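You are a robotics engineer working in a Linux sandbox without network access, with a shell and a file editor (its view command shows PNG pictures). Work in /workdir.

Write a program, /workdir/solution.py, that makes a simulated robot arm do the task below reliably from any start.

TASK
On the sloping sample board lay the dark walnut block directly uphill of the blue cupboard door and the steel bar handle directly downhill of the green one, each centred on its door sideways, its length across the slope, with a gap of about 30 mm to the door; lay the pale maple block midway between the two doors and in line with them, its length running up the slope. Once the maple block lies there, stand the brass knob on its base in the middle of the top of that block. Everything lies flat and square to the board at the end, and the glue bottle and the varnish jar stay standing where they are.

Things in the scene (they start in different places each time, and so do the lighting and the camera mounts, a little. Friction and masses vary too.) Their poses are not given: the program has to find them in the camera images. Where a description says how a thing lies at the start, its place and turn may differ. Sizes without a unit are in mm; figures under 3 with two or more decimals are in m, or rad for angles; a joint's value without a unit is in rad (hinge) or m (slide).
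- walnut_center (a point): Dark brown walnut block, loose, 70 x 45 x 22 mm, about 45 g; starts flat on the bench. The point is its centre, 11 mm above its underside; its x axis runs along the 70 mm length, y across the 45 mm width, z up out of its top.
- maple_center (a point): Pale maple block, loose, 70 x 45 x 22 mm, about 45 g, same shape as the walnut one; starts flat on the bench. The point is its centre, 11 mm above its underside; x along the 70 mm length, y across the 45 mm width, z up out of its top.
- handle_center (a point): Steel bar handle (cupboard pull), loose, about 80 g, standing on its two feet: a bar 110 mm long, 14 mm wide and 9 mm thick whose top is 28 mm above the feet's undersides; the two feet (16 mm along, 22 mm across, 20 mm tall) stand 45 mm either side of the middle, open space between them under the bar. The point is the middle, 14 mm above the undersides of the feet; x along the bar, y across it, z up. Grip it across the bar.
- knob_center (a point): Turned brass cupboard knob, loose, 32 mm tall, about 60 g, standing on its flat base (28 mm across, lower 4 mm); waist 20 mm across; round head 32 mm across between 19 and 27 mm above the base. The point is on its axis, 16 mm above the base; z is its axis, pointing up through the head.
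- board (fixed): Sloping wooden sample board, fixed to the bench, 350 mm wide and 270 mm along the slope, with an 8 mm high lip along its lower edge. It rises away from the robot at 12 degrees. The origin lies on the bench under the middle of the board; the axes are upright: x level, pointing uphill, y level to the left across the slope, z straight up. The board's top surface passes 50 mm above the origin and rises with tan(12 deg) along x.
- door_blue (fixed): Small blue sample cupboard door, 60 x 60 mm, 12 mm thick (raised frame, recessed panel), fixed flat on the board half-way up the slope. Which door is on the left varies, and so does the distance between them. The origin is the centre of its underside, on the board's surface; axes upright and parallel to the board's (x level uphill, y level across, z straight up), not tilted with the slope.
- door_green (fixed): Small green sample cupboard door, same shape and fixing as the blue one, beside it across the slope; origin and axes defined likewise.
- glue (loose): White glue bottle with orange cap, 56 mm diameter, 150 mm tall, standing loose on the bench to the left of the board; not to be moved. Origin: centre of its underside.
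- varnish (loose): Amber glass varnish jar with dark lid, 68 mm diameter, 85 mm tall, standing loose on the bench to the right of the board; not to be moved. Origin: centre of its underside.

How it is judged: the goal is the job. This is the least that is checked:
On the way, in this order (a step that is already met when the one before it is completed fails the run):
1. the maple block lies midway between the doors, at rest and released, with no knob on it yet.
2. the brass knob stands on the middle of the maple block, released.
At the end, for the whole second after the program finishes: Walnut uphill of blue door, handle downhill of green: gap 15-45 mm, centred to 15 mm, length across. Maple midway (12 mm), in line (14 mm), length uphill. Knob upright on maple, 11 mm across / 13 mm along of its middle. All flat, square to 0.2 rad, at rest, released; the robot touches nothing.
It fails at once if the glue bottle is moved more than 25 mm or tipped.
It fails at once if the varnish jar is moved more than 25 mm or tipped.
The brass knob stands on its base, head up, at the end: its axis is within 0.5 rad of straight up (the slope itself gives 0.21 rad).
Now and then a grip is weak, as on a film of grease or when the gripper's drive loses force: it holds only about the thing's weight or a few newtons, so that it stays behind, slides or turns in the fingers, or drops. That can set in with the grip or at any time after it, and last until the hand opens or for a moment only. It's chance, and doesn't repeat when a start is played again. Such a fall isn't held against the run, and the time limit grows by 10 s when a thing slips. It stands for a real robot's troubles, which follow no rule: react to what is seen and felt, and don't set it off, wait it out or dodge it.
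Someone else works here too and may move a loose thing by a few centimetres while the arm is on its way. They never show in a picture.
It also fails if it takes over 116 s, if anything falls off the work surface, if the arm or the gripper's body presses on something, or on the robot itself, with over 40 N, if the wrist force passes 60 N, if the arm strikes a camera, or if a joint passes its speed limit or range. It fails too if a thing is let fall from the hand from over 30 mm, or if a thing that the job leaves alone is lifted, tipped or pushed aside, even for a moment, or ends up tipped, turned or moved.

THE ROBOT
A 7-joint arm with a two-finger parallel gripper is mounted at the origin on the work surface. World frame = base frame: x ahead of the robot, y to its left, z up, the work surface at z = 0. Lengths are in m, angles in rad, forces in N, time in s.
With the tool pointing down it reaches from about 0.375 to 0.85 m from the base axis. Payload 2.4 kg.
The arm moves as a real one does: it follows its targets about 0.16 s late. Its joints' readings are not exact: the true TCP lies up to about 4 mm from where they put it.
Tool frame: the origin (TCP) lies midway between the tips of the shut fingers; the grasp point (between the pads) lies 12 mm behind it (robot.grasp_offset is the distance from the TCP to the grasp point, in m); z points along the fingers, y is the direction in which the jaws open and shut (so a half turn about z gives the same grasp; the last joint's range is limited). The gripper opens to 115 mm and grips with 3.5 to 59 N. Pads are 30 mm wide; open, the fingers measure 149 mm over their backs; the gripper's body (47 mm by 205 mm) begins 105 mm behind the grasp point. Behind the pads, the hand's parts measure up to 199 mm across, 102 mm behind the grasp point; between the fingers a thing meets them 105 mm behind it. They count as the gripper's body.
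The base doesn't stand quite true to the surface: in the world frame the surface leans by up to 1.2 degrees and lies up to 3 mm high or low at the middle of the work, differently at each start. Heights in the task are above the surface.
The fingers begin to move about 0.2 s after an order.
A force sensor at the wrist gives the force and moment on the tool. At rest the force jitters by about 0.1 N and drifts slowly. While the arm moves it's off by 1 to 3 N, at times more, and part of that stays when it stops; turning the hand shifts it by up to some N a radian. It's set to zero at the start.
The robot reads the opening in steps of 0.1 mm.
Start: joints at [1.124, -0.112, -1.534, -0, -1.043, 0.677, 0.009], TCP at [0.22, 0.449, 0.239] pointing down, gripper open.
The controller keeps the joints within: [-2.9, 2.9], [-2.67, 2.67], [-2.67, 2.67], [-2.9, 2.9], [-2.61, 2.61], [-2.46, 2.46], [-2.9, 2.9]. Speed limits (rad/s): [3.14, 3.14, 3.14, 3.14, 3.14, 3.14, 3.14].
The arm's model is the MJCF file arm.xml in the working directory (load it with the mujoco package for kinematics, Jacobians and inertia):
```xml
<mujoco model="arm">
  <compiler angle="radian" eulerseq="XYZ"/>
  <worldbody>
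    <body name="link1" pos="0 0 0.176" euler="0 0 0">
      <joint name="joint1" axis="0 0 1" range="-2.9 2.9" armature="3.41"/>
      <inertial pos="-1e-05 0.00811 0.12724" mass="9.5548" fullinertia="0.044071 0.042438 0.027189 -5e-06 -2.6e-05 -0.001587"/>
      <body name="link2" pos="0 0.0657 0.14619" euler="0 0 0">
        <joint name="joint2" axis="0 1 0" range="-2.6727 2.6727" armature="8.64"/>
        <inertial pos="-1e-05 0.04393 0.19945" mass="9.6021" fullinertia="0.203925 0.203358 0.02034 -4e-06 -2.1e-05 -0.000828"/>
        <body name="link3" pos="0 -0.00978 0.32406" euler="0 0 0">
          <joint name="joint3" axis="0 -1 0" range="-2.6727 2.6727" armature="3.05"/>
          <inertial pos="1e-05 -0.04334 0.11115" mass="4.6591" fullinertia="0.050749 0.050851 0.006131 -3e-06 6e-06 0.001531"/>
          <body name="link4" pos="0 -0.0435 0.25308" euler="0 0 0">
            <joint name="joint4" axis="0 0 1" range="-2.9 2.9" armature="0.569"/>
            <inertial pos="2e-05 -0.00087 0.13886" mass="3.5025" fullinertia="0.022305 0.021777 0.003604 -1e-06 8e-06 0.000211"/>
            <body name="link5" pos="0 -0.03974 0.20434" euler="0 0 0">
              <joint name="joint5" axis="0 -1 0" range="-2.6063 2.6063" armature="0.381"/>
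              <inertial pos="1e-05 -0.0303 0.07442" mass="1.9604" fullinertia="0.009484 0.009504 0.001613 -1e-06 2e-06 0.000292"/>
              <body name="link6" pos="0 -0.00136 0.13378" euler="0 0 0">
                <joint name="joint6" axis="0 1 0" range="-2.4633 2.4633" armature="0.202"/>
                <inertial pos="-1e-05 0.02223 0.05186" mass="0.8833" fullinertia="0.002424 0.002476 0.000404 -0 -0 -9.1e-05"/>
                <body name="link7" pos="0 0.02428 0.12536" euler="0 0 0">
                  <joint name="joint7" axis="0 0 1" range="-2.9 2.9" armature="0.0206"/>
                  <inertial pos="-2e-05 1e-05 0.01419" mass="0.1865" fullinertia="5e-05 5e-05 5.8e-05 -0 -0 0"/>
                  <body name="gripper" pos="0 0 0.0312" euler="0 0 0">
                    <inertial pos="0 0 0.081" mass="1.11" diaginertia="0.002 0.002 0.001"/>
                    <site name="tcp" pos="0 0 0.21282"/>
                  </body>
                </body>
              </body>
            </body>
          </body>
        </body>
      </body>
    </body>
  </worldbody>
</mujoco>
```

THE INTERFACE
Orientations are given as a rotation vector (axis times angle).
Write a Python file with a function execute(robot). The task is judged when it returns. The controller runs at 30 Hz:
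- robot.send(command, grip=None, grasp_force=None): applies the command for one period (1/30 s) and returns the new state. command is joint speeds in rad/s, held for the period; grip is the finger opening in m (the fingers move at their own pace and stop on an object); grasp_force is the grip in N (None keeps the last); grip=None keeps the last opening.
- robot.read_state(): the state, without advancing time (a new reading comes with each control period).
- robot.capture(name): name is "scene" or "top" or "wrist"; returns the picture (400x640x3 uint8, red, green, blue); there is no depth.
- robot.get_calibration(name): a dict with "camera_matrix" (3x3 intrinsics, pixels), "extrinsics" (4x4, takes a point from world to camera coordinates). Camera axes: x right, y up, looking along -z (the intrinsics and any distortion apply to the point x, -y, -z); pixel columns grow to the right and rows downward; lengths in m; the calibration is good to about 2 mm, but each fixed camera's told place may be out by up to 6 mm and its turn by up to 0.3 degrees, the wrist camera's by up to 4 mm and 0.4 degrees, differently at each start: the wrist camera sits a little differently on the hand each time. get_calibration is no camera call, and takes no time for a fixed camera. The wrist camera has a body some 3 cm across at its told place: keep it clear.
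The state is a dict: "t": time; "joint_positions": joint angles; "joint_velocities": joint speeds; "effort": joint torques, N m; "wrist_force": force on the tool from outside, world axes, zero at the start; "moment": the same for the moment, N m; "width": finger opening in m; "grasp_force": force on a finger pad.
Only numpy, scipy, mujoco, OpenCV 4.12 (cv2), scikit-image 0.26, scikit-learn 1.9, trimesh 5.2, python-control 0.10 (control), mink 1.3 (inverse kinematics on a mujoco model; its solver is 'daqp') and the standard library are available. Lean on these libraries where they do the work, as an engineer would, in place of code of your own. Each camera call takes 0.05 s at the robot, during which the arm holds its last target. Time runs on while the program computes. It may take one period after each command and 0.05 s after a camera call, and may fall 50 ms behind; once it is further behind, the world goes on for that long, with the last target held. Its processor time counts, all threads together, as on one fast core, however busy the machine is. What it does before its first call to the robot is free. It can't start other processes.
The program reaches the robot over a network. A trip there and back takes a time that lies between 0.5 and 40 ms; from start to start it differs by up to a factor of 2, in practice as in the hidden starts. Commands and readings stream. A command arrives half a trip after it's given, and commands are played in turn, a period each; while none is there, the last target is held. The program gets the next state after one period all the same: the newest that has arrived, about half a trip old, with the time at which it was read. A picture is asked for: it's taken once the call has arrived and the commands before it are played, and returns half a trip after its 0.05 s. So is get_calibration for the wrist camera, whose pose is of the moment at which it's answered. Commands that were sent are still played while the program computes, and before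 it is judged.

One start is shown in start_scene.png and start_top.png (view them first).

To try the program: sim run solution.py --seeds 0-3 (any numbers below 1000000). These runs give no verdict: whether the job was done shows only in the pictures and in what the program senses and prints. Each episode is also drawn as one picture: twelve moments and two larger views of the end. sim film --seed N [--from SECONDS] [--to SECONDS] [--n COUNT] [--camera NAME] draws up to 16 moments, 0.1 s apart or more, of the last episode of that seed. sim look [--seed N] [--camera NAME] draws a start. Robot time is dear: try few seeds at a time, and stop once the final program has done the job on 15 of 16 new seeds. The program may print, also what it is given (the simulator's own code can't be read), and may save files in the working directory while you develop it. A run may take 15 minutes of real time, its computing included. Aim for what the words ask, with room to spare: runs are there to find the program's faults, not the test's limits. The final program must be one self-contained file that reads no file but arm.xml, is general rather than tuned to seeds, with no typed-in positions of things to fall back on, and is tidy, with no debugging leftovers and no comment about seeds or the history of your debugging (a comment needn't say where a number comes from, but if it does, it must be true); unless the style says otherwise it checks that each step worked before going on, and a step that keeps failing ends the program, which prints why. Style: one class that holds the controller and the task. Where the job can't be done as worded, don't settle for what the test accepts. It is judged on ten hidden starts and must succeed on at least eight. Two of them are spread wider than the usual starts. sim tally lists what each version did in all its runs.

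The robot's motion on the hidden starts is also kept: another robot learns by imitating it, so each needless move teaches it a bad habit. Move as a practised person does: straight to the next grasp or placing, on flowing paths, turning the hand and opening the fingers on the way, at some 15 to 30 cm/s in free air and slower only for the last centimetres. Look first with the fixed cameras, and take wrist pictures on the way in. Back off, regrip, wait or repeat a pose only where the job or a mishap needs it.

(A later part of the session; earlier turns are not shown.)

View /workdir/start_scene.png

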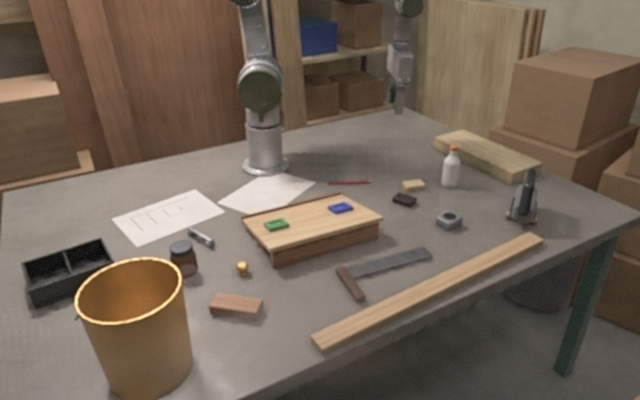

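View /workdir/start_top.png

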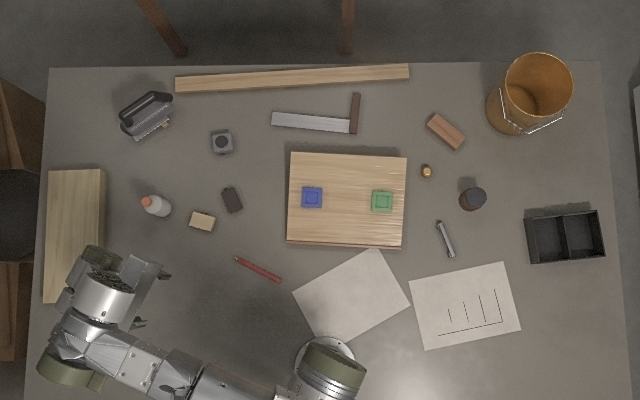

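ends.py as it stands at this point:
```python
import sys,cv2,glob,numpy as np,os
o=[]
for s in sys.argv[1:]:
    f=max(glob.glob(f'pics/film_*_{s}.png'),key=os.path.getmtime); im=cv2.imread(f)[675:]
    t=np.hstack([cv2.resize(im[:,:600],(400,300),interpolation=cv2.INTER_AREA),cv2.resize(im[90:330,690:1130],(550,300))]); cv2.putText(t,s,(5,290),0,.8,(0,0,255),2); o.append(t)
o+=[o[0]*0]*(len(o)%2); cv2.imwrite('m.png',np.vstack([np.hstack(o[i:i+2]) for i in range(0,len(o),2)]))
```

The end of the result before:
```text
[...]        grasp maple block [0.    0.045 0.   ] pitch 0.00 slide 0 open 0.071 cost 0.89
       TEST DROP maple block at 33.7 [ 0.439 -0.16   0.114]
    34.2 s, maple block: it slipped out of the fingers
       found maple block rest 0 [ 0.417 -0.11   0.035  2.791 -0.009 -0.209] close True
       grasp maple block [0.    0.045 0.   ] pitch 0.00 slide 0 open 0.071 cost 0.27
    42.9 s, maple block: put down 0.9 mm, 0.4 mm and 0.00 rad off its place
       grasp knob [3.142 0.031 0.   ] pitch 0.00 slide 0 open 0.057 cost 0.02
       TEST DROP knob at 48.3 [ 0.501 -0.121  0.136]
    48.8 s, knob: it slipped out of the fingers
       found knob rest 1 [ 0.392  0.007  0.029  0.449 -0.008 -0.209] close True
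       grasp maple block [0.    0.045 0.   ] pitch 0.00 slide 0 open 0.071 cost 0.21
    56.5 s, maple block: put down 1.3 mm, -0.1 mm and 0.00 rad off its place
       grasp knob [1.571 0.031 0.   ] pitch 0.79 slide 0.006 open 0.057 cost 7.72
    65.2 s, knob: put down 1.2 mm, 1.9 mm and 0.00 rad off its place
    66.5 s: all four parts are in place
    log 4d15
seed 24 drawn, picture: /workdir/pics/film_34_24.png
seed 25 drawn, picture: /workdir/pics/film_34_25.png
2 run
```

```bash
cd /workdir && cat show.py; python show.py 37b1 19 30; sim film --seed 24 --from 19 --to 24 --n 12
```

View /workdir/pics/film_34_24.png

View /workdir/m.png

```text
import sys,pickle,cv2,numpy as np
from solution import *
np.set_printoptions(precision=1,suppress=True,linewidth=200)
def looks(tag):
    ev=pickle.load(open(f'data/r{tag}.pkl','rb')); L=[]; st=None; cur=None
    for k,a,o in ev:
        if k in('send','read_state'): st=o
        if k=='capture':
            im=o
            if a[0]=='top': cur=None
        if k=='view': cur=SimpleNamespace(im=im,st=st,held=a[0],in_hand=a[1],hand=o[0],mount=o[1],K=o[2],tint=o[3],m=[]); L.append(cur)
        if k=='match' and cur: cur.m.append((a[0],a[1],o))
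    return L
def view(l):
    v=make_view(l.im,l.K,l.hand@l.mount); v.hand=l.hand; v.bench_tint=l.tint; cover(v,l.hand,hand_solids(l.st['width'])); return v
J=SampleBoardJob(None); TH={t.name:t for t in J.parts+J.doors}
if __name__=='__main__':
    L=looks(sys.argv[1]); t0,t1=map(float,sys.argv[2:4]); o=[]
    for l in L:
        if not t0<=l.st['t']<=t1: continue
        v=view(l); im=l.im[...,::-1].copy(); im[v.free==0]//=2
        print(f"{l.st['t']:.1f}",[(n[:3],round(float(q),2),round(float(colour_match(v,TH[n],F)),2),pose_of(F)[:4]*1e3) for n,q,F in l.m[:5]])
        for n,q,F in l.m:
            for u in project(v,visible_edges(v,TH[n].body,F)[0]): im[int(u[1]+.5),int(u[0]+.5)]=(0,0,255) if q>.75 else (255,0,0)
        cv2.putText(im,f"{l.st['t']:.1f}",(5,15),0,.5,(0,0,255)); o.append(im)
    o=o[:12]; o+=[o[0]*0]*(-len(o)%3); cv2.imwrite('m.png',np.vstack([np.hstack(o[i:i+3]) for i in range(0,len(o),3)]))
picture: /workdir/pics/part_1_24.png
Traceback (most recent call last):
  File "/workdir/show.py", line 21, in <module>
    v=view(l); im=l.im[...,::-1].copy(); im[v.free==0]//=2
  File "/workdir/show.py", line 15, in view
    v=make_view(l.im,l.K,l.hand@l.mount); v.hand=l.hand; v.bench_tint=l.tint; cover(v,l.hand,hand_solids(l.st['width'])); return v
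TypeError: make_view() missing 1 required positional argument: 'step'
```

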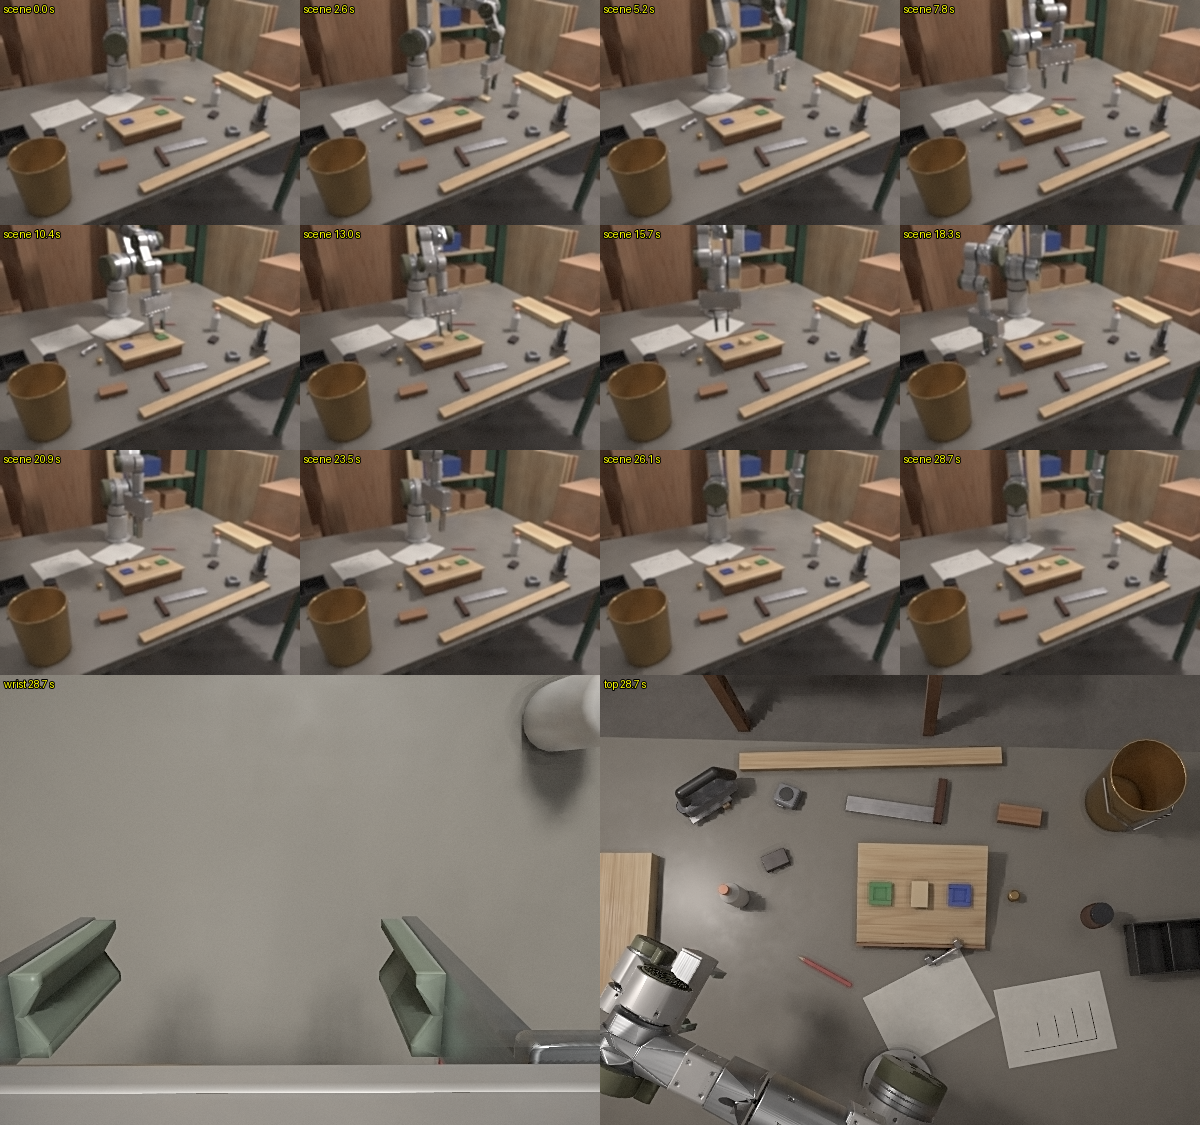

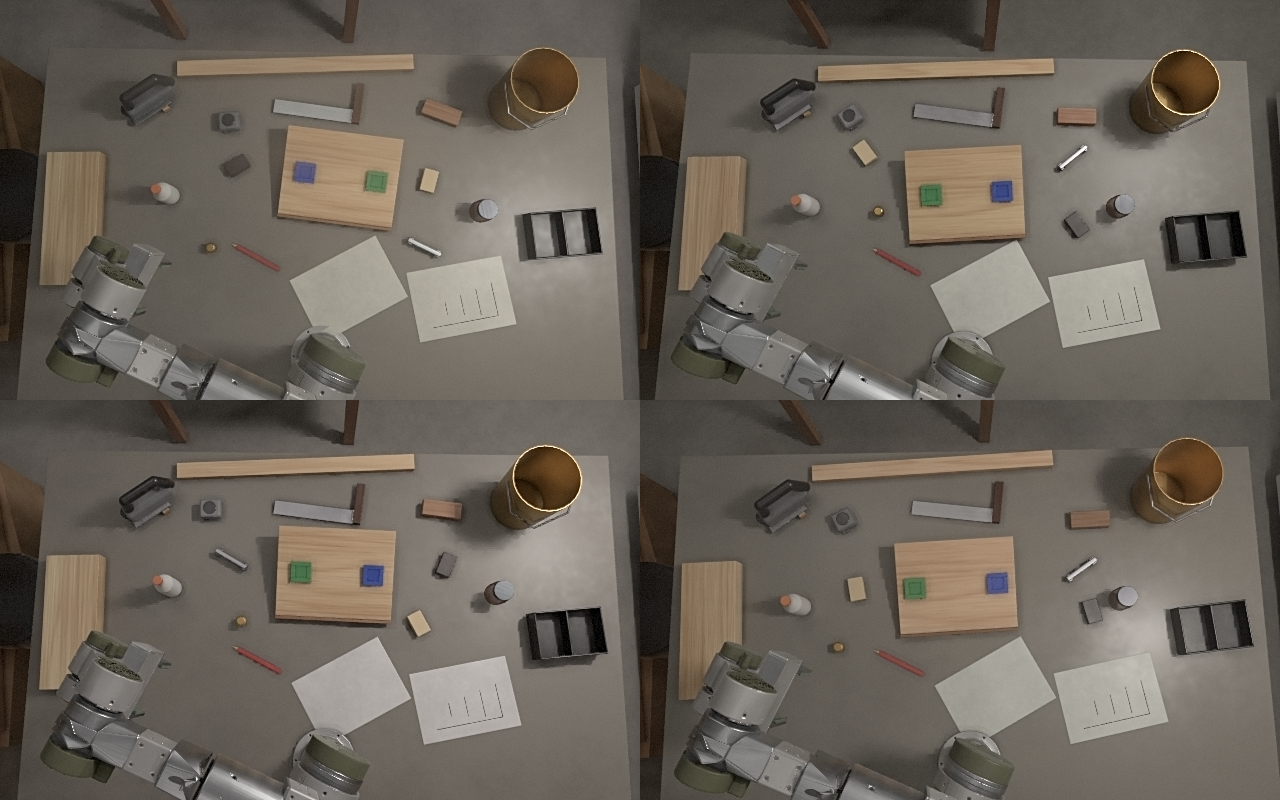

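```bash
cd /workdir && sed -i 's/l.hand@l.mount)/l.hand@l.mount,WRIST_STEP)/' show.py; md5sum solution.py; sim run solution.py --seeds 1000-1003 && python ends.py 1000 1001 1002 1003
```

View /workdir/m.png

```text
2d741c980ce5758a7657698defe88ed3  solution.py
seed 1000: ran (33.12 s, 0.86 s of it while the program computed)
  peaks (forces smoothed over 0.04 s; joint_speed as a share of its limit): {'wrist_N': 16.08, 'joint_speed': 0.45}; upsets: ['maple was moved 30 mm at 2.2 s']
  printed:
    8.0 s, handle: put down 1.0 mm, 0.1 mm and 0.00 rad off its place
    15.4 s, maple block: put down 0.6 mm, -0.1 mm and 0.01 rad off its place
    23.1 s, walnut block: put down 0.1 mm, -0.7 mm and 0.02 rad off its place
    30.6 s, knob: put down 0.2 mm, -0.2 mm and 0.00 rad off its place
    31.8 s: all four parts are in place
seed 1001: ran (35.23 s, 0.87 s of it while the program computed)
  peaks (forces smoothed over 0.04 s; joint_speed as a share of its limit): {'wrist_N': 16.56, 'joint_speed': 0.48}; upsets: ['maple was moved 31 mm at 8.0 s']
  printed:
    9.6 s, walnut block: put down 0.6 mm, -1.4 mm and 0.00 rad off its place
    17.7 s, maple block: put down 1.4 mm, -1.1 mm and 0.01 rad off its place
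    25.0 s, handle: put down 0.4 mm, -1.4 mm and 0.01 rad off its place
    32.7 s, knob: put down -0.5 mm, 0.6 mm and 0.00 rad off its place
    33.9 s: all four parts are in place
seed 1002: ran (35.12 s, 1.18 s of it while the program computed)
  peaks (forces smoothed over 0.04 s; joint_speed as a share of its limit): {'wrist_N': 15.92, 'joint_speed': 0.55}
  printed:
    8.8 s, handle: put down 0.7 mm, -0.2 mm and 0.02 rad off its place
    17.0 s, walnut block: put down -0.4 mm, -0.3 mm and 0.00 rad off its place
    24.4 s, maple block: put down 0.4 mm, 0.0 mm and 0.00 rad off its place
    32.6 s, knob: put down -0.2 mm, 0.0 mm and 0.00 rad off its place
    33.8 s: all four parts are in place
seed 1003: ran (36.49 s, 1.13 s of it while the program computed)
  peaks (forces smoothed over 0.04 s; joint_speed as a share of its limit): {'wrist_N': 15.48, 'joint_speed': 0.53}; upsets: ['maple was moved 34 mm at 2.2 s']
  printed:
    9.3 s, walnut block: put down -0.2 mm, -0.9 mm and 0.00 rad off its place
    17.6 s, handle: put down -0.7 mm, -0.2 mm and 0.01 rad off its place
    26.1 s, maple block: put down 0.4 mm, -2.3 mm and -0.00 rad off its place
    33.8 s, knob: put down 1.0 mm, -0.0 mm and 0.00 rad off its place
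    35.1 s: all four parts are in place
seed 1000 drawn, picture: /workdir/pics/film_38_1000.png
seed 1001 drawn, picture: /workdir/pics/film_38_1001.png
seed 1002 drawn, picture: /workdir/pics/film_38_1002.png
seed 1003 drawn, picture: /workdir/pics/film_38_1003.png
4 run
```

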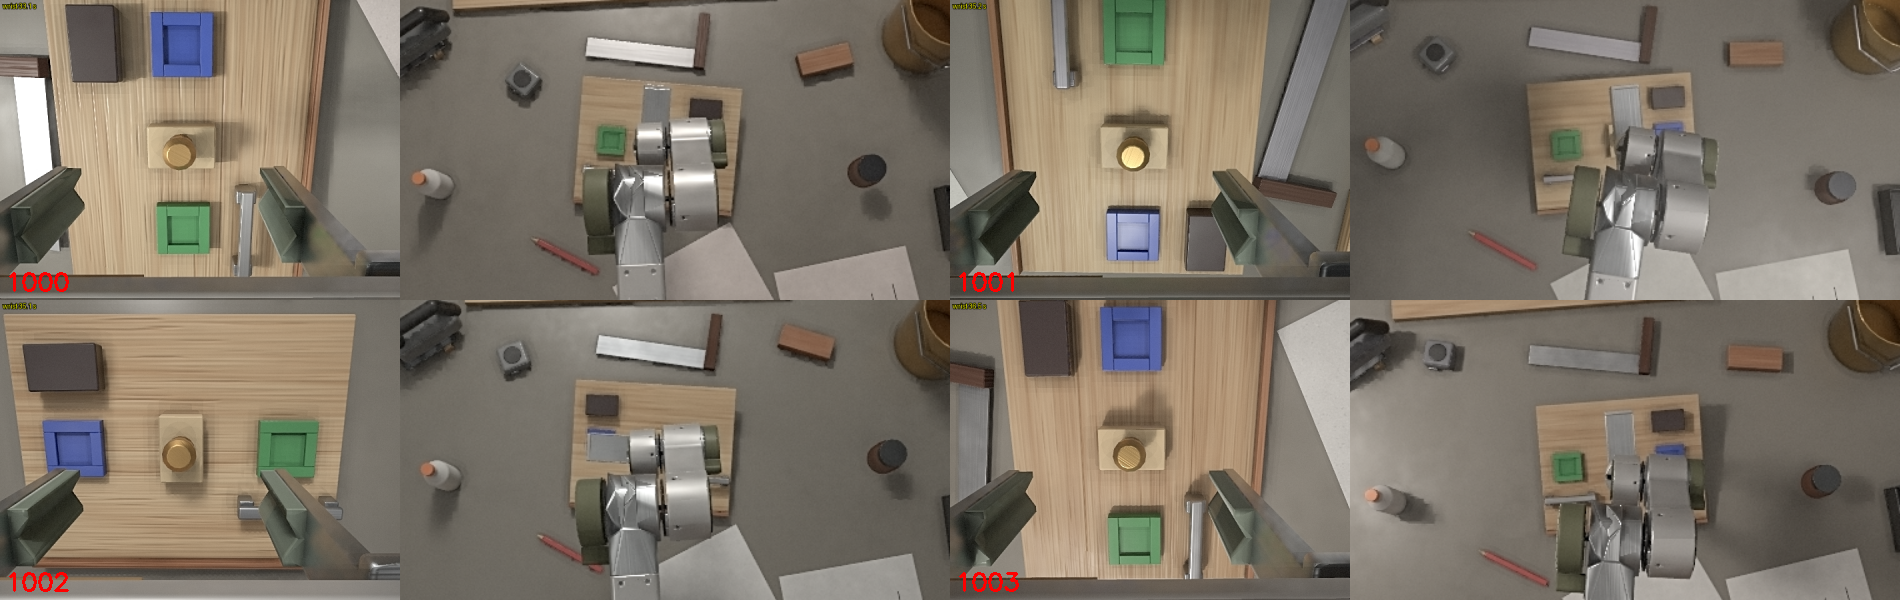

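```bash
cd /workdir && sim run solution.py --seeds 1004-1009 | grep -v drawn && python ends.py 1004 1005 1006 1007 1008 1009
```

View /workdir/m.png

```text
seed 1004: ran (35.82 s, 0.97 s of it while the program computed)
  peaks (forces smoothed over 0.04 s; joint_speed as a share of its limit): {'wrist_N': 18.7, 'joint_speed': 0.32}; upsets: ['maple was moved 32 mm at 2.0 s']
  printed:
    8.6 s, maple block: put down 0.6 mm, 0.0 mm and 0.03 rad off its place
    16.9 s, walnut block: put down 0.4 mm, -1.0 mm and 0.00 rad off its place
    25.0 s, handle: put down -0.7 mm, -1.0 mm and 0.01 rad off its place
    33.2 s, knob: put down 0.5 mm, 0.4 mm and 0.00 rad off its place
    34.4 s: all four parts are in place
seed 1005: ran (37.75 s, 1.02 s of it while the program computed)
  peaks (forces smoothed over 0.04 s; joint_speed as a share of its limit): {'wrist_N': 18.45, 'joint_speed': 0.54}
  printed:
    4.8 s, handle: the grip is weak, taking it afresh
    10.5 s, handle: put down 0.1 mm, -0.3 mm and 0.00 rad off its place
    18.3 s, maple block: put down 0.3 mm, -0.5 mm and 0.00 rad off its place
    22.3 s, walnut block: the grip is weak, taking it afresh
    26.8 s, walnut block: put down -0.1 mm, -0.6 mm and -0.00 rad off its place
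    35.2 s, knob: put down 0.0 mm, -0.0 mm and 0.00 rad off its place
    36.4 s: all four parts are in place
seed 1006: ran (34.88 s, 0.69 s of it while the program computed)
  peaks (forces smoothed over 0.04 s; joint_speed as a share of its limit): {'wrist_N': 14.67, 'joint_speed': 0.42}; upsets: ['maple was moved 27 mm at 16.7 s']
  printed:
    8.6 s, handle: put down -2.1 mm, 0.1 mm and -0.01 rad off its place
    15.7 s, walnut block: put down 4.6 mm, -1.7 mm and -0.01 rad off its place
    23.4 s, maple block: put down 0.5 mm, -0.2 mm and 0.00 rad off its place
    32.3 s, knob: put down 0.1 mm, -1.2 mm and 0.00 rad off its place
    33.6 s: all four parts are in place
seed 1007: ran (37.14 s, 0.88 s of it while the program computed)
  peaks (forces smoothed over 0.04 s; joint_speed as a share of its limit): {'wrist_N': 14.08, 'joint_speed': 0.38}; upsets: ['maple was moved 19 mm at 6.9 s']
  printed:
    7.1 s, handle: slid -2 mm and turned -0.18 rad in the fingers
    9.1 s, handle: put down -0.2 mm, 0.4 mm and 0.02 rad off its place
    17.2 s, walnut block: put down 0.1 mm, -0.6 mm and -0.00 rad off its place
    21.5 s, maple block: the grip is weak, taking it afresh
    26.1 s, maple block: put down 0.4 mm, -0.3 mm and 0.00 rad off its place
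    34.5 s, knob: put down -0.0 mm, 0.3 mm and 0.00 rad off its place
    35.8 s: all four parts are in place
seed 1008: ran (39.22 s, 1.11 s of it while the program computed)
  peaks (forces smoothed over 0.04 s; joint_speed as a share of its limit): {'wrist_N': 15.79, 'joint_speed': 0.48}; upsets: ['maple was moved 19 mm at 2.0 s']
  printed:
    9.2 s, maple block: put down 2.3 mm, -1.8 mm and 0.00 rad off its place
    16.4 s, handle: put down -1.0 mm, 0.6 mm and 0.00 rad off its place
    20.7 s, walnut block: it slipped out of the fingers
    29.4 s, walnut block: put down -0.1 mm, 0.2 mm and 0.01 rad off its place
    36.7 s, knob: put down -0.2 mm, -1.2 mm and 0.00 rad off its place
    37.9 s: all four parts are in place
seed 1009: ran (38.28 s, 1.02 s of it while the program computed)
  peaks (forces smoothed over 0.04 s; joint_speed as a share of its limit): {'wrist_N': 14.68, 'joint_speed': 0.54}; upsets: ['maple was moved 32 mm at 11.0 s']
  printed:
    9.4 s, walnut block: put down 0.9 mm, -0.3 mm and 0.00 rad off its place
    19.8 s, maple block: put down -0.0 mm, -0.7 mm and 0.00 rad off its place
    27.4 s, handle: put down -3.6 mm, 0.8 mm and 0.01 rad off its place
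    35.7 s, knob: put down -0.1 mm, -0.5 mm and 0.00 rad off its place
    37.0 s: all four parts are in place
6 run
```

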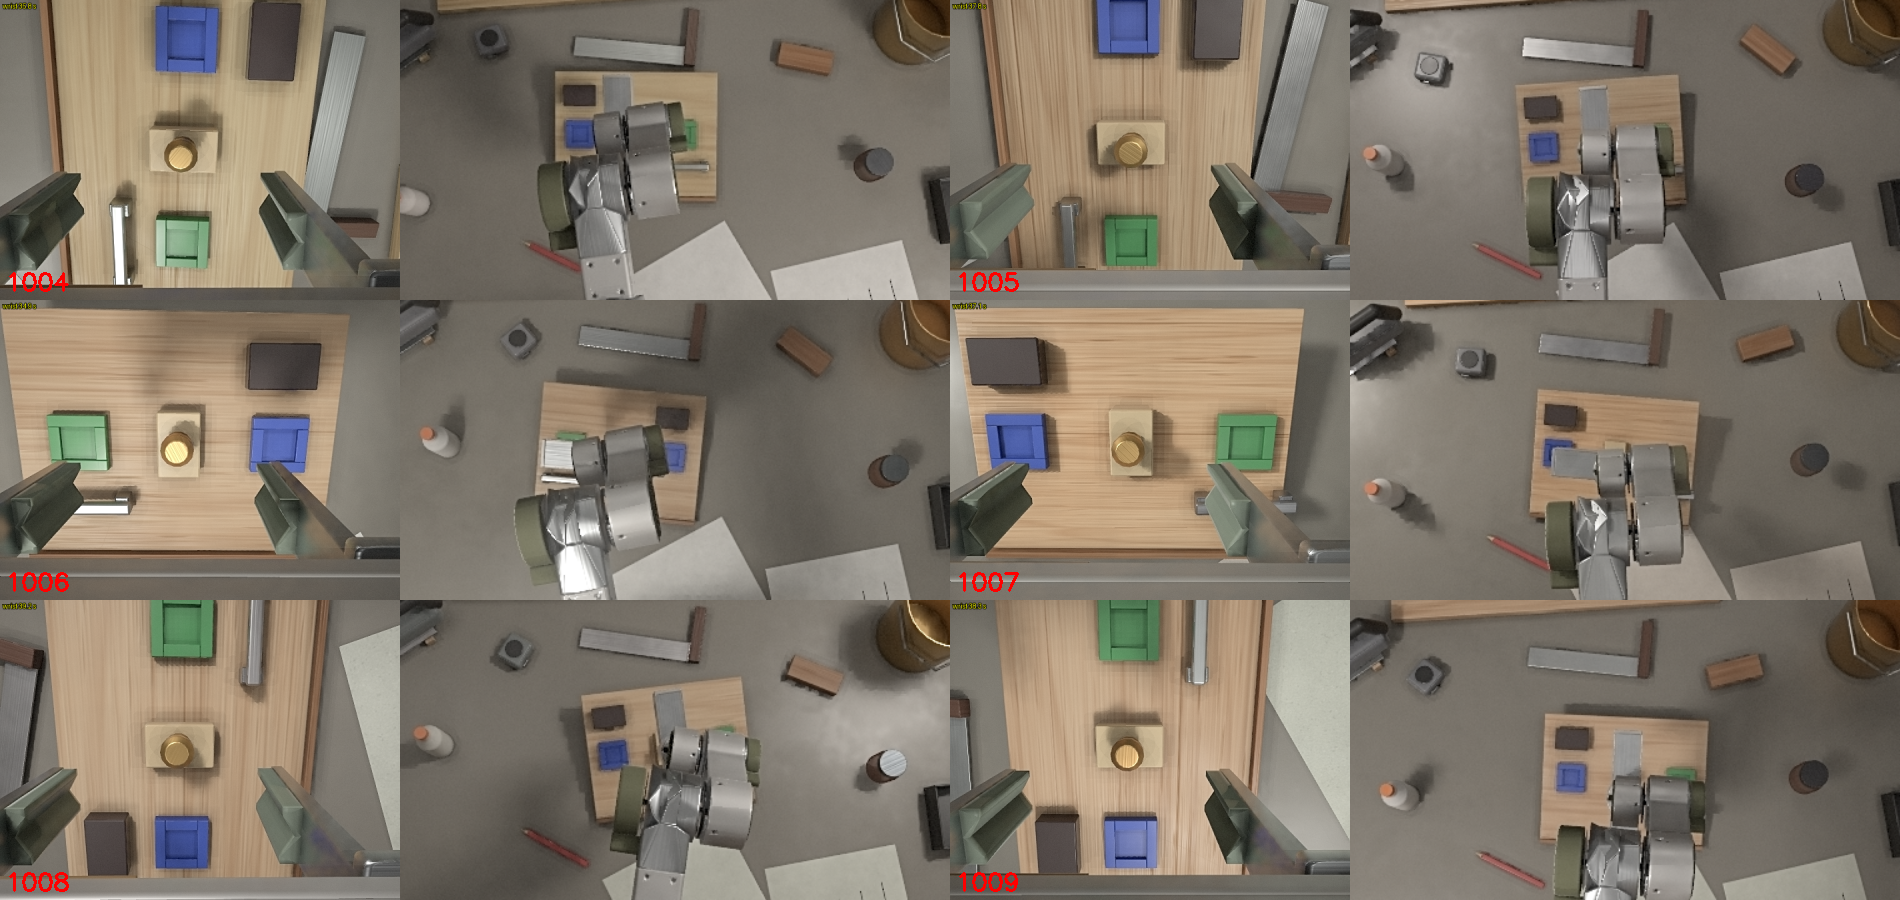

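```bash
cd /workdir && cat > t19.py <<'E'
import pickle,glob,numpy as np,os
np.set_printoptions(precision=1,suppress=True,linewidth=220)
for f in sorted(glob.glob('data/r*.pkl'),key=os.path.getmtime):
    ev=pickle.load(open(f,'rb')); S=[(a[1],o) for k,a,o in ev if k=='send']
    for i in range(1,len(S)):
        if S[i][0]==0 and S[i-1][0]>0:
            w=np.array([s['width'] for _,s in S[i:i+45]]); F=np.array([s['grasp_force'] for _,s in S[i:i+45]]); T=np.array([s['t'] for _,s in S[i:i+45]])
            k=next((k for k in range(9,len(w)) if w[k]<w[0]-.004 and np.ptp(w[k-2:k+1])<.0004),None)
            if k: print(f[6:10],f'{T[k]:.1f} w{w[k]*1e3:.0f}',F[k-3:k+9], 'LOW' if F[k:k+7].min()<13 else '')
E
python t19.py > o.txt; wc -l o.txt; grep LOW o.txt; tail -25 o.txt; sim tally
```

```text
92 o.txt
6e56 13.8 w45 [ 0.  20.  20.  20.  20.  20.  20.   8.4  2.7  1.1  0.8  0.8] LOW
4edf 6.1 w0 [0. 0. 0. 0. 0. 0. 0. 0. 0. 0. 0. 0.] LOW
811d 6.3 w0 [0. 0. 0. 0. 0. 0. 0. 0. 0. 0. 0. 0.] LOW
811d 20.0 w0 [0. 0. 0. 0. 0. 0. 0. 0. 0. 0. 0. 0.] LOW
db4b 6.7 w0 [0. 0. 0. 0. 0. 0. 0. 0. 0. 0. 0. 0.] LOW
db4b 34.8 w0 [0. 0. 0. 0. 0. 0. 0. 0. 0. 0. 0. 0.] LOW
db4b 49.8 w0 [0. 0. 0. 0. 0. 0. 0. 0. 0. 0. 0. 0.] LOW
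f1de 5.5 w0 [0. 0. 0. 0. 0. 0. 0. 0. 0. 0. 0. 0.] LOW
f1de 17.6 w14 [ 0.3 20.  20.  20.  20.  20.  20.   9.   5.9  5.4  5.3  5.2] LOW
f1de 36.4 w0 [0. 0. 0. 0. 0. 0. 0. 0. 0. 0. 0. 0.] LOW
f1de 51.5 w0 [0. 0. 0. 0. 0. 0. 0. 0. 0. 0. 0. 0.] LOW
37b1 6.5 w0 [0. 0. 0. 0. 0. 0. 0. 0. 0. 0. 0. 0.] LOW
37b1 20.2 w0 [0. 0. 0. 0. 0. 0. 0. 0. 0. 0. 0. 0.] LOW
4d15 6.3 w0 [0. 0. 0. 0. 0. 0. 0. 0. 0. 0. 0. 0.] LOW
4d15 20.6 w0 [0. 0. 0. 0. 0. 0. 0. 0. 0. 0. 0. 0.] LOW
4d15 34.7 w0 [0. 0. 0. 0. 0. 0. 0. 0. 0. 0. 0. 0.] LOW
4d15 49.1 w0 [0. 0. 0. 0. 0. 0. 0. 0. 0. 0. 0. 0.] LOW
f1de 26.2 w14 [ 0. 20. 20. 20. 20. 20. 20. 20. 20. 20. 20. 20.] 
f1de 34.4 w45 [ 0. 20. 20. 20. 20. 20. 20. 20. 20. 20. 20. 20.] 
f1de 36.4 w0 [0. 0. 0. 0. 0. 0. 0. 0. 0. 0. 0. 0.] LOW
f1de 42.0 w45 [ 0.  19.8 19.8 19.8 19.8 19.8 19.8 19.8 19.8 19.8 19.8 19.8] 
f1de 49.9 w31 [ 0.  20.1 20.  20.  20.  20.  20.  20.  20.  20.  20.  20. ] 
f1de 51.5 w0 [0. 0. 0. 0. 0. 0. 0. 0. 0. 0. 0. 0.] LOW
f1de 70.2 w31 [ 0. 20. 20. 20. 20. 20. 20. 20. 20. 20. 20. 20.] 
37b1 4.2 w45 [ 0.4 20.  20.  20.  20.  20.  20.  20.  20.  20.  20.  20. ] 
37b1 6.5 w0 [0. 0. 0. 0. 0. 0. 0. 0. 0. 0. 0. 0.] LOW
37b1 11.3 w45 [ 0.  19.9 20.  20.  20.  20.  20.  20.  20.  20.  20.  19.9] 
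37b1 18.3 w14 [ 0. 20. 20. 20. 20. 20. 20. 20. 20. 20. 20. 20.] 
37b1 20.2 w0 [0. 0. 0. 0. 0. 0. 0. 0. 0. 0. 0. 0.] LOW
4d15 5.1 w14 [ 0.5 20.  20.  20.  20.  20.  20.  20.  20.  20.  20.  20. ] 
4d15 6.3 w0 [0. 0. 0. 0. 0. 0. 0. 0. 0. 0. 0. 0.] LOW
4d15 10.9 w14 [ 0. 20. 20. 20. 20. 20. 20. 20. 20. 20. 20. 20.] 
4d15 18.6 w45 [ 0. 20. 20. 20. 20. 20. 20. 20. 20. 20. 20. 20.] 
4d15 20.6 w0 [0. 0. 0. 0. 0. 0. 0. 0. 0. 0. 0. 0.] LOW
4d15 25.2 w47 [ 0.  20.3 20.  20.  20.  20.  20.  20.  20.  20.  20.  20. ] 
4d15 32.7 w45 [ 0. 20. 20. 20. 20. 20. 20. 20. 20. 20. 20. 20.] 
4d15 34.7 w0 [0. 0. 0. 0. 0. 0. 0. 0. 0. 0. 0. 0.] LOW
4d15 39.5 w45 [ 0. 20. 20. 20. 20. 20. 20. 20. 20. 20. 20. 20.] 
4d15 46.8 w31 [ 0. 20. 20. 20. 20. 20. 20. 20. 20. 20. 20. 20.] 
4d15 49.1 w0 [0. 0. 0. 0. 0. 0. 0. 0. 0. 0. 0. 0.] LOW
4d15 53.8 w45 [ 0.3 20.  20.  20.  20.  20.  20.  20.  20.  20.  20.  20. ] 
4d15 61.2 w31 [ 3.1 20.9 20.7 20.7 20.8 20.6 20.3 20.2 20.1 20.  20.  20. ] 
version 1, probe.py: 12 runs, on seeds 0-11; peak wrist force 1 N, highest fall 0 mm, largest shift of a thing to be left alone 0 mm
version 2, exp.py: 1 runs, on seeds 0; peak wrist force 21 N, highest fall 0 mm, largest shift of a thing to be left alone 0 mm
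version 3, dev.py: 2 runs, on seeds 1-2; peak wrist force 23 N, highest fall 0 mm, largest shift of a thing to be left alone 0 mm
version 4, dev.py: 4 runs, on seeds 3-6; peak wrist force 19 N, highest fall 1 mm, largest shift of a thing to be left alone 0 mm
version 5, dev.py: 6 runs, on seeds 5-10; peak wrist force 22 N, highest fall 0 mm, largest shift of a thing to be left alone 0 mm
version 6, drop.py: 3 runs, on seeds 20-22; peak wrist force 60 N, highest fall 81 mm, largest shift of a thing to be left alone 0 mm
version 7, drop.py: 4 runs, on seeds 20-23; peak wrist force 17 N, highest fall 103 mm, largest shift of a thing to be left alone 0 mm
version 8, drop.py: 2 runs, on seeds 24-25; peak wrist force 22 N, highest fall 53 mm, largest shift of a thing to be left alone 0 mm
version 9, solution.py as it stands: 10 runs, on seeds 1000-1009; peak wrist force 19 N, highest fall 33 mm, largest shift of a thing to be left alone 0 mm
```

```bash
cd /workdir && sim film --seed 1008 --from 19.2 --to 22.2 --n 16 --camera wrist; sim --help 2>&1 | head -30
```

```text
picture: /workdir/pics/part_2_1008.png
usage: sim [-h] {run,look,film,tally} ...

positional arguments:
  {run,look,film,tally}

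options:
  -h, --help            show this help message and exit
```

View /workdir/pics/part_2_1008.png

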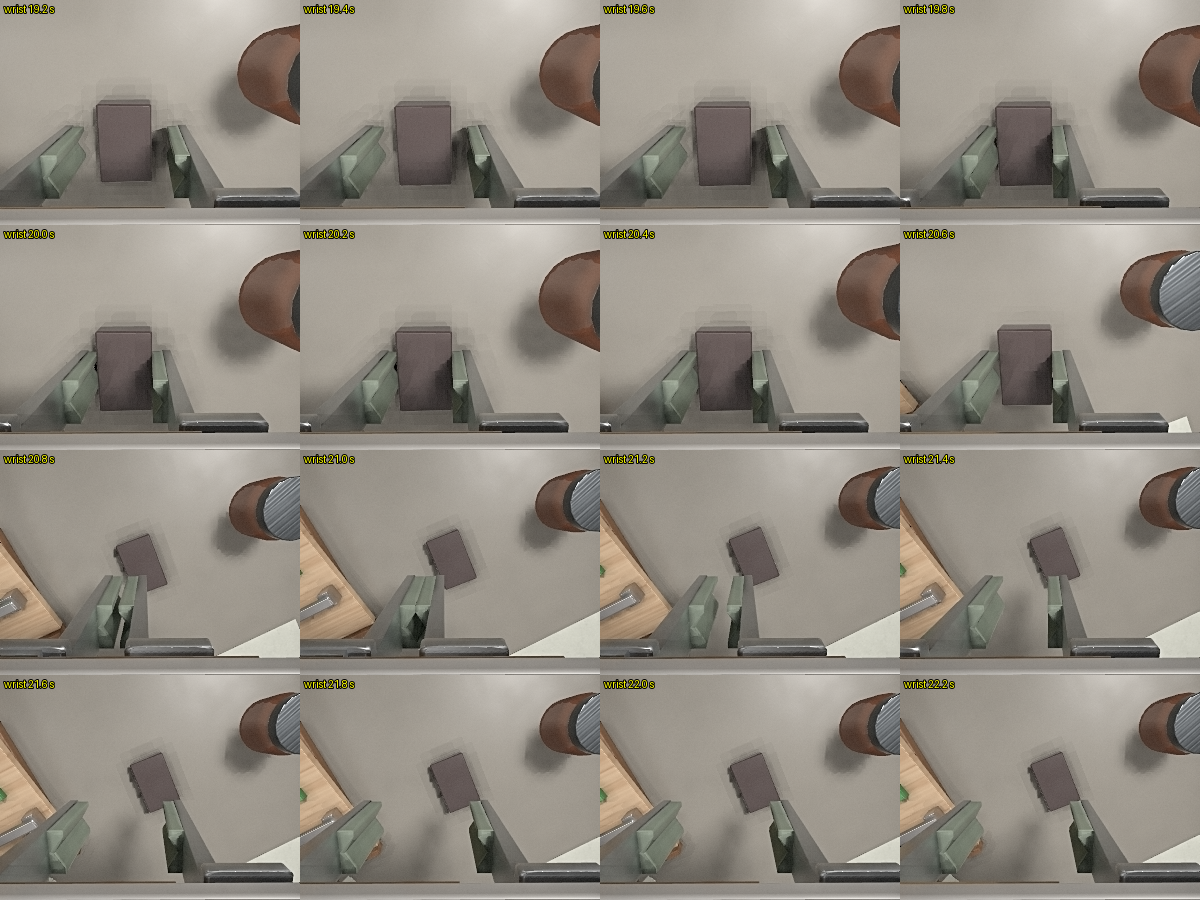

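```bash
cd /workdir && sim run solution.py --seeds 1010-1015 | grep -v drawn && python ends.py 1010 1011 1012 1013 1014 1015; sim tally | tail -1; md5sum solution.py
```

View /workdir/m.png

```text
seed 1010: ran (35.07 s, 1.86 s of it while the program computed)
  peaks (forces smoothed over 0.04 s; joint_speed as a share of its limit): {'wrist_N': 29.68, 'joint_speed': 0.51}
  printed:
    9.2 s, walnut block: put down 0.7 mm, 0.5 mm and 0.01 rad off its place
    16.6 s, maple block: put down -0.5 mm, -0.5 mm and 0.00 rad off its place
    22.0 s, handle: slid -3 mm and turned -0.25 rad in the fingers
    23.6 s, handle: put down -3.5 mm, 1.3 mm and -0.01 rad off its place
    32.5 s, knob: put down -3.4 mm, -0.4 mm and 0.00 rad off its place
    33.8 s: all four parts are in place
seed 1011: ran (35.82 s, 0.94 s of it while the program computed)
  peaks (forces smoothed over 0.04 s; joint_speed as a share of its limit): {'wrist_N': 18.33, 'joint_speed': 0.57}; upsets: ['maple was moved 32 mm at 15.1 s']
  printed:
    8.1 s, walnut block: put down -0.6 mm, -0.7 mm and -0.00 rad off its place
    16.7 s, handle: put down -1.6 mm, -0.3 mm and 0.01 rad off its place
    25.1 s, maple block: put down 1.4 mm, -0.1 mm and 0.00 rad off its place
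    33.2 s, knob: put down -0.4 mm, -0.3 mm and 0.00 rad off its place
    34.5 s: all four parts are in place
seed 1012: ran (35.63 s, 1.12 s of it while the program computed)
  peaks (forces smoothed over 0.04 s; joint_speed as a share of its limit): {'wrist_N': 16.34, 'joint_speed': 0.38}
  printed:
    8.5 s, maple block: put down 0.6 mm, -0.4 mm and -0.00 rad off its place
    16.1 s, walnut block: put down -0.4 mm, -0.0 mm and -0.01 rad off its place
    24.8 s, handle: put down 0.4 mm, -0.6 mm and -0.00 rad off its place
    33.1 s, knob: put down -0.2 mm, 0.2 mm and 0.00 rad off its place
    34.3 s: all four parts are in place
seed 1013: ran (36.04 s, 1.67 s of it while the program computed)
  peaks (forces smoothed over 0.04 s; joint_speed as a share of its limit): {'wrist_N': 16.32, 'joint_speed': 0.47}; upsets: ['maple was moved 30 mm at 3.5 s']
  printed:
    10.0 s, handle: put down -1.4 mm, -0.1 mm and -0.00 rad off its place
    18.6 s, maple block: put down 0.9 mm, -0.2 mm and -0.00 rad off its place
    25.4 s, walnut block: put down 0.0 mm, -1.3 mm and -0.00 rad off its place
    33.5 s, knob: put down 0.8 mm, 0.4 mm and 0.00 rad off its place
    34.7 s: all four parts are in place
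seed 1014: ran (35.88 s, 1.23 s of it while the program computed)
  peaks (forces smoothed over 0.04 s; joint_speed as a share of its limit): {'wrist_N': 15.4, 'joint_speed': 0.53}
  printed:
    8.9 s, maple block: put down 0.0 mm, -1.9 mm and -0.00 rad off its place
    16.1 s, handle: put down -0.8 mm, -0.1 mm and 0.00 rad off its place
    24.5 s, walnut block: put down -0.1 mm, -1.0 mm and 0.01 rad off its place
    33.3 s, knob: put down 0.7 mm, 0.4 mm and 0.00 rad off its place
    34.6 s: all four parts are in place
seed 1015: ran (37.27 s, 0.91 s of it while the program computed)
  peaks (forces smoothed over 0.04 s; joint_speed as a share of its limit): {'wrist_N': 17.84, 'joint_speed': 0.36}; upsets: ['maple was moved 29 mm at 18.7 s']
  printed:
    8.9 s, walnut block: put down -1.0 mm, 0.1 mm and -0.00 rad off its place
    17.2 s, handle: put down -0.4 mm, 0.1 mm and 0.00 rad off its place
    21.5 s, maple block: the grip is weak, taking it afresh
    26.4 s, maple block: put down 1.5 mm, 0.1 mm and 0.01 rad off its place
    34.7 s, knob: put down -0.3 mm, 0.7 mm and 0.00 rad off its place
    36.0 s: all four parts are in place
6 run
version 9, solution.py as it stands: 16 runs, on seeds 1000-1015; peak wrist force 30 N, highest fall 33 mm, largest shift of a thing to be left alone 0 mm
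2d741c980ce5758a7657698defe88ed3  solution.py
```

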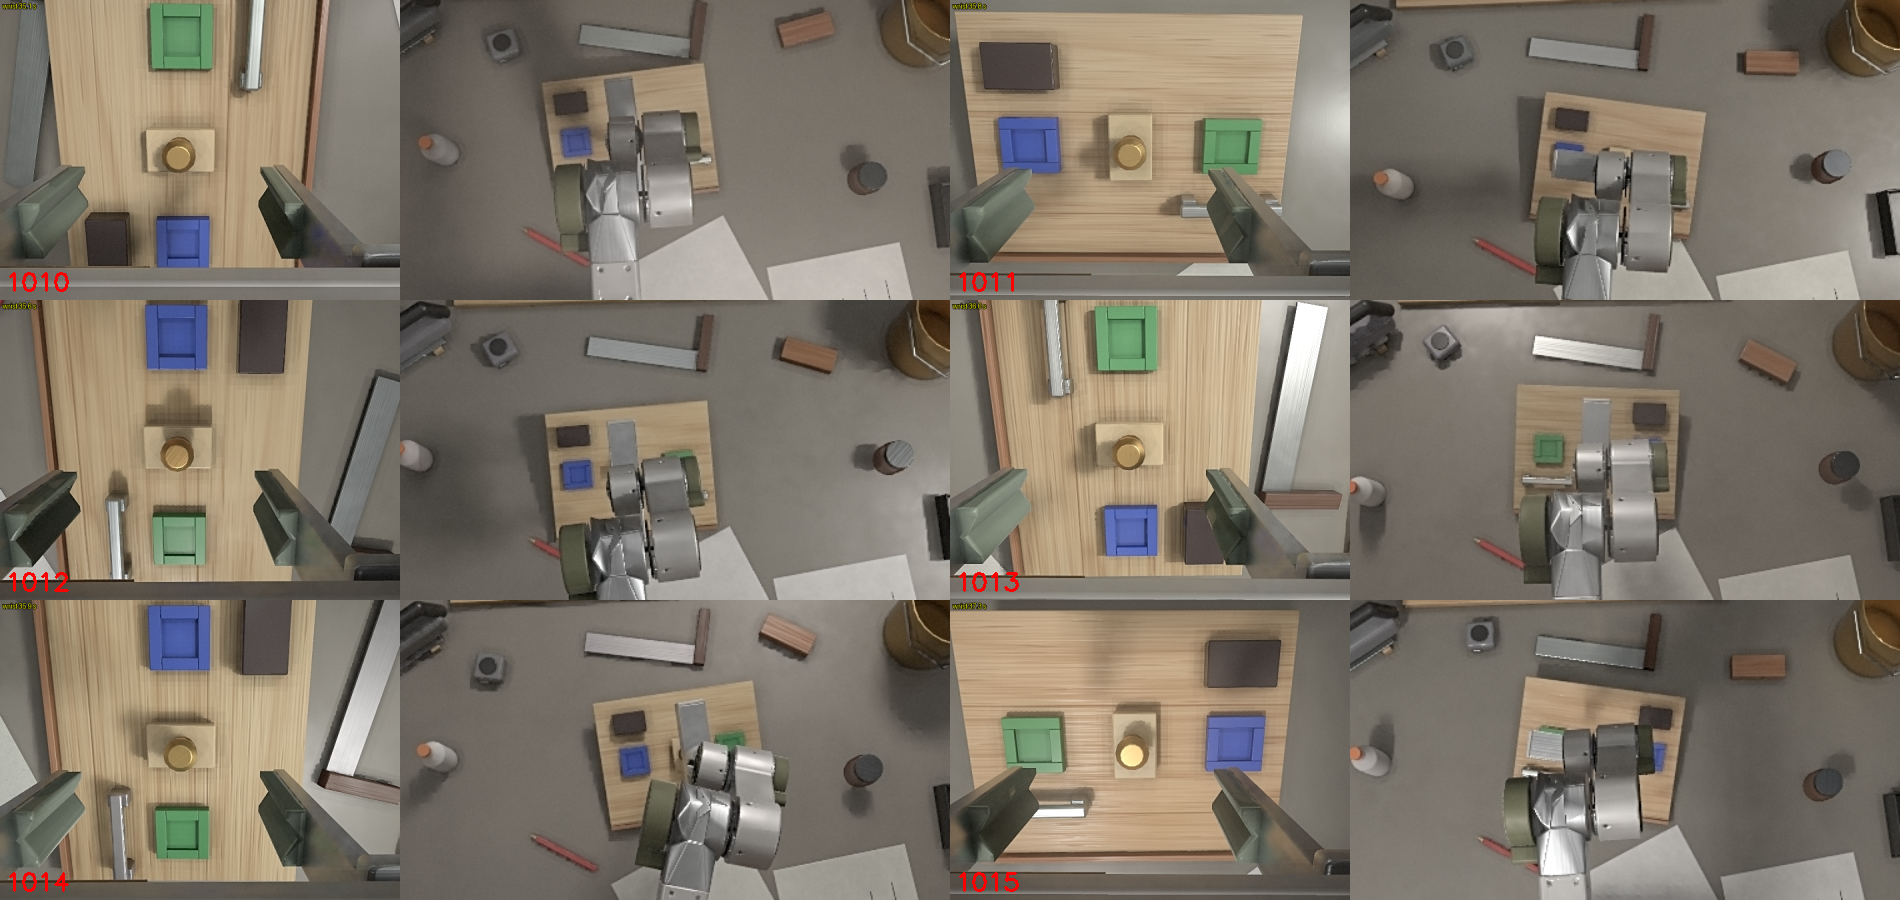

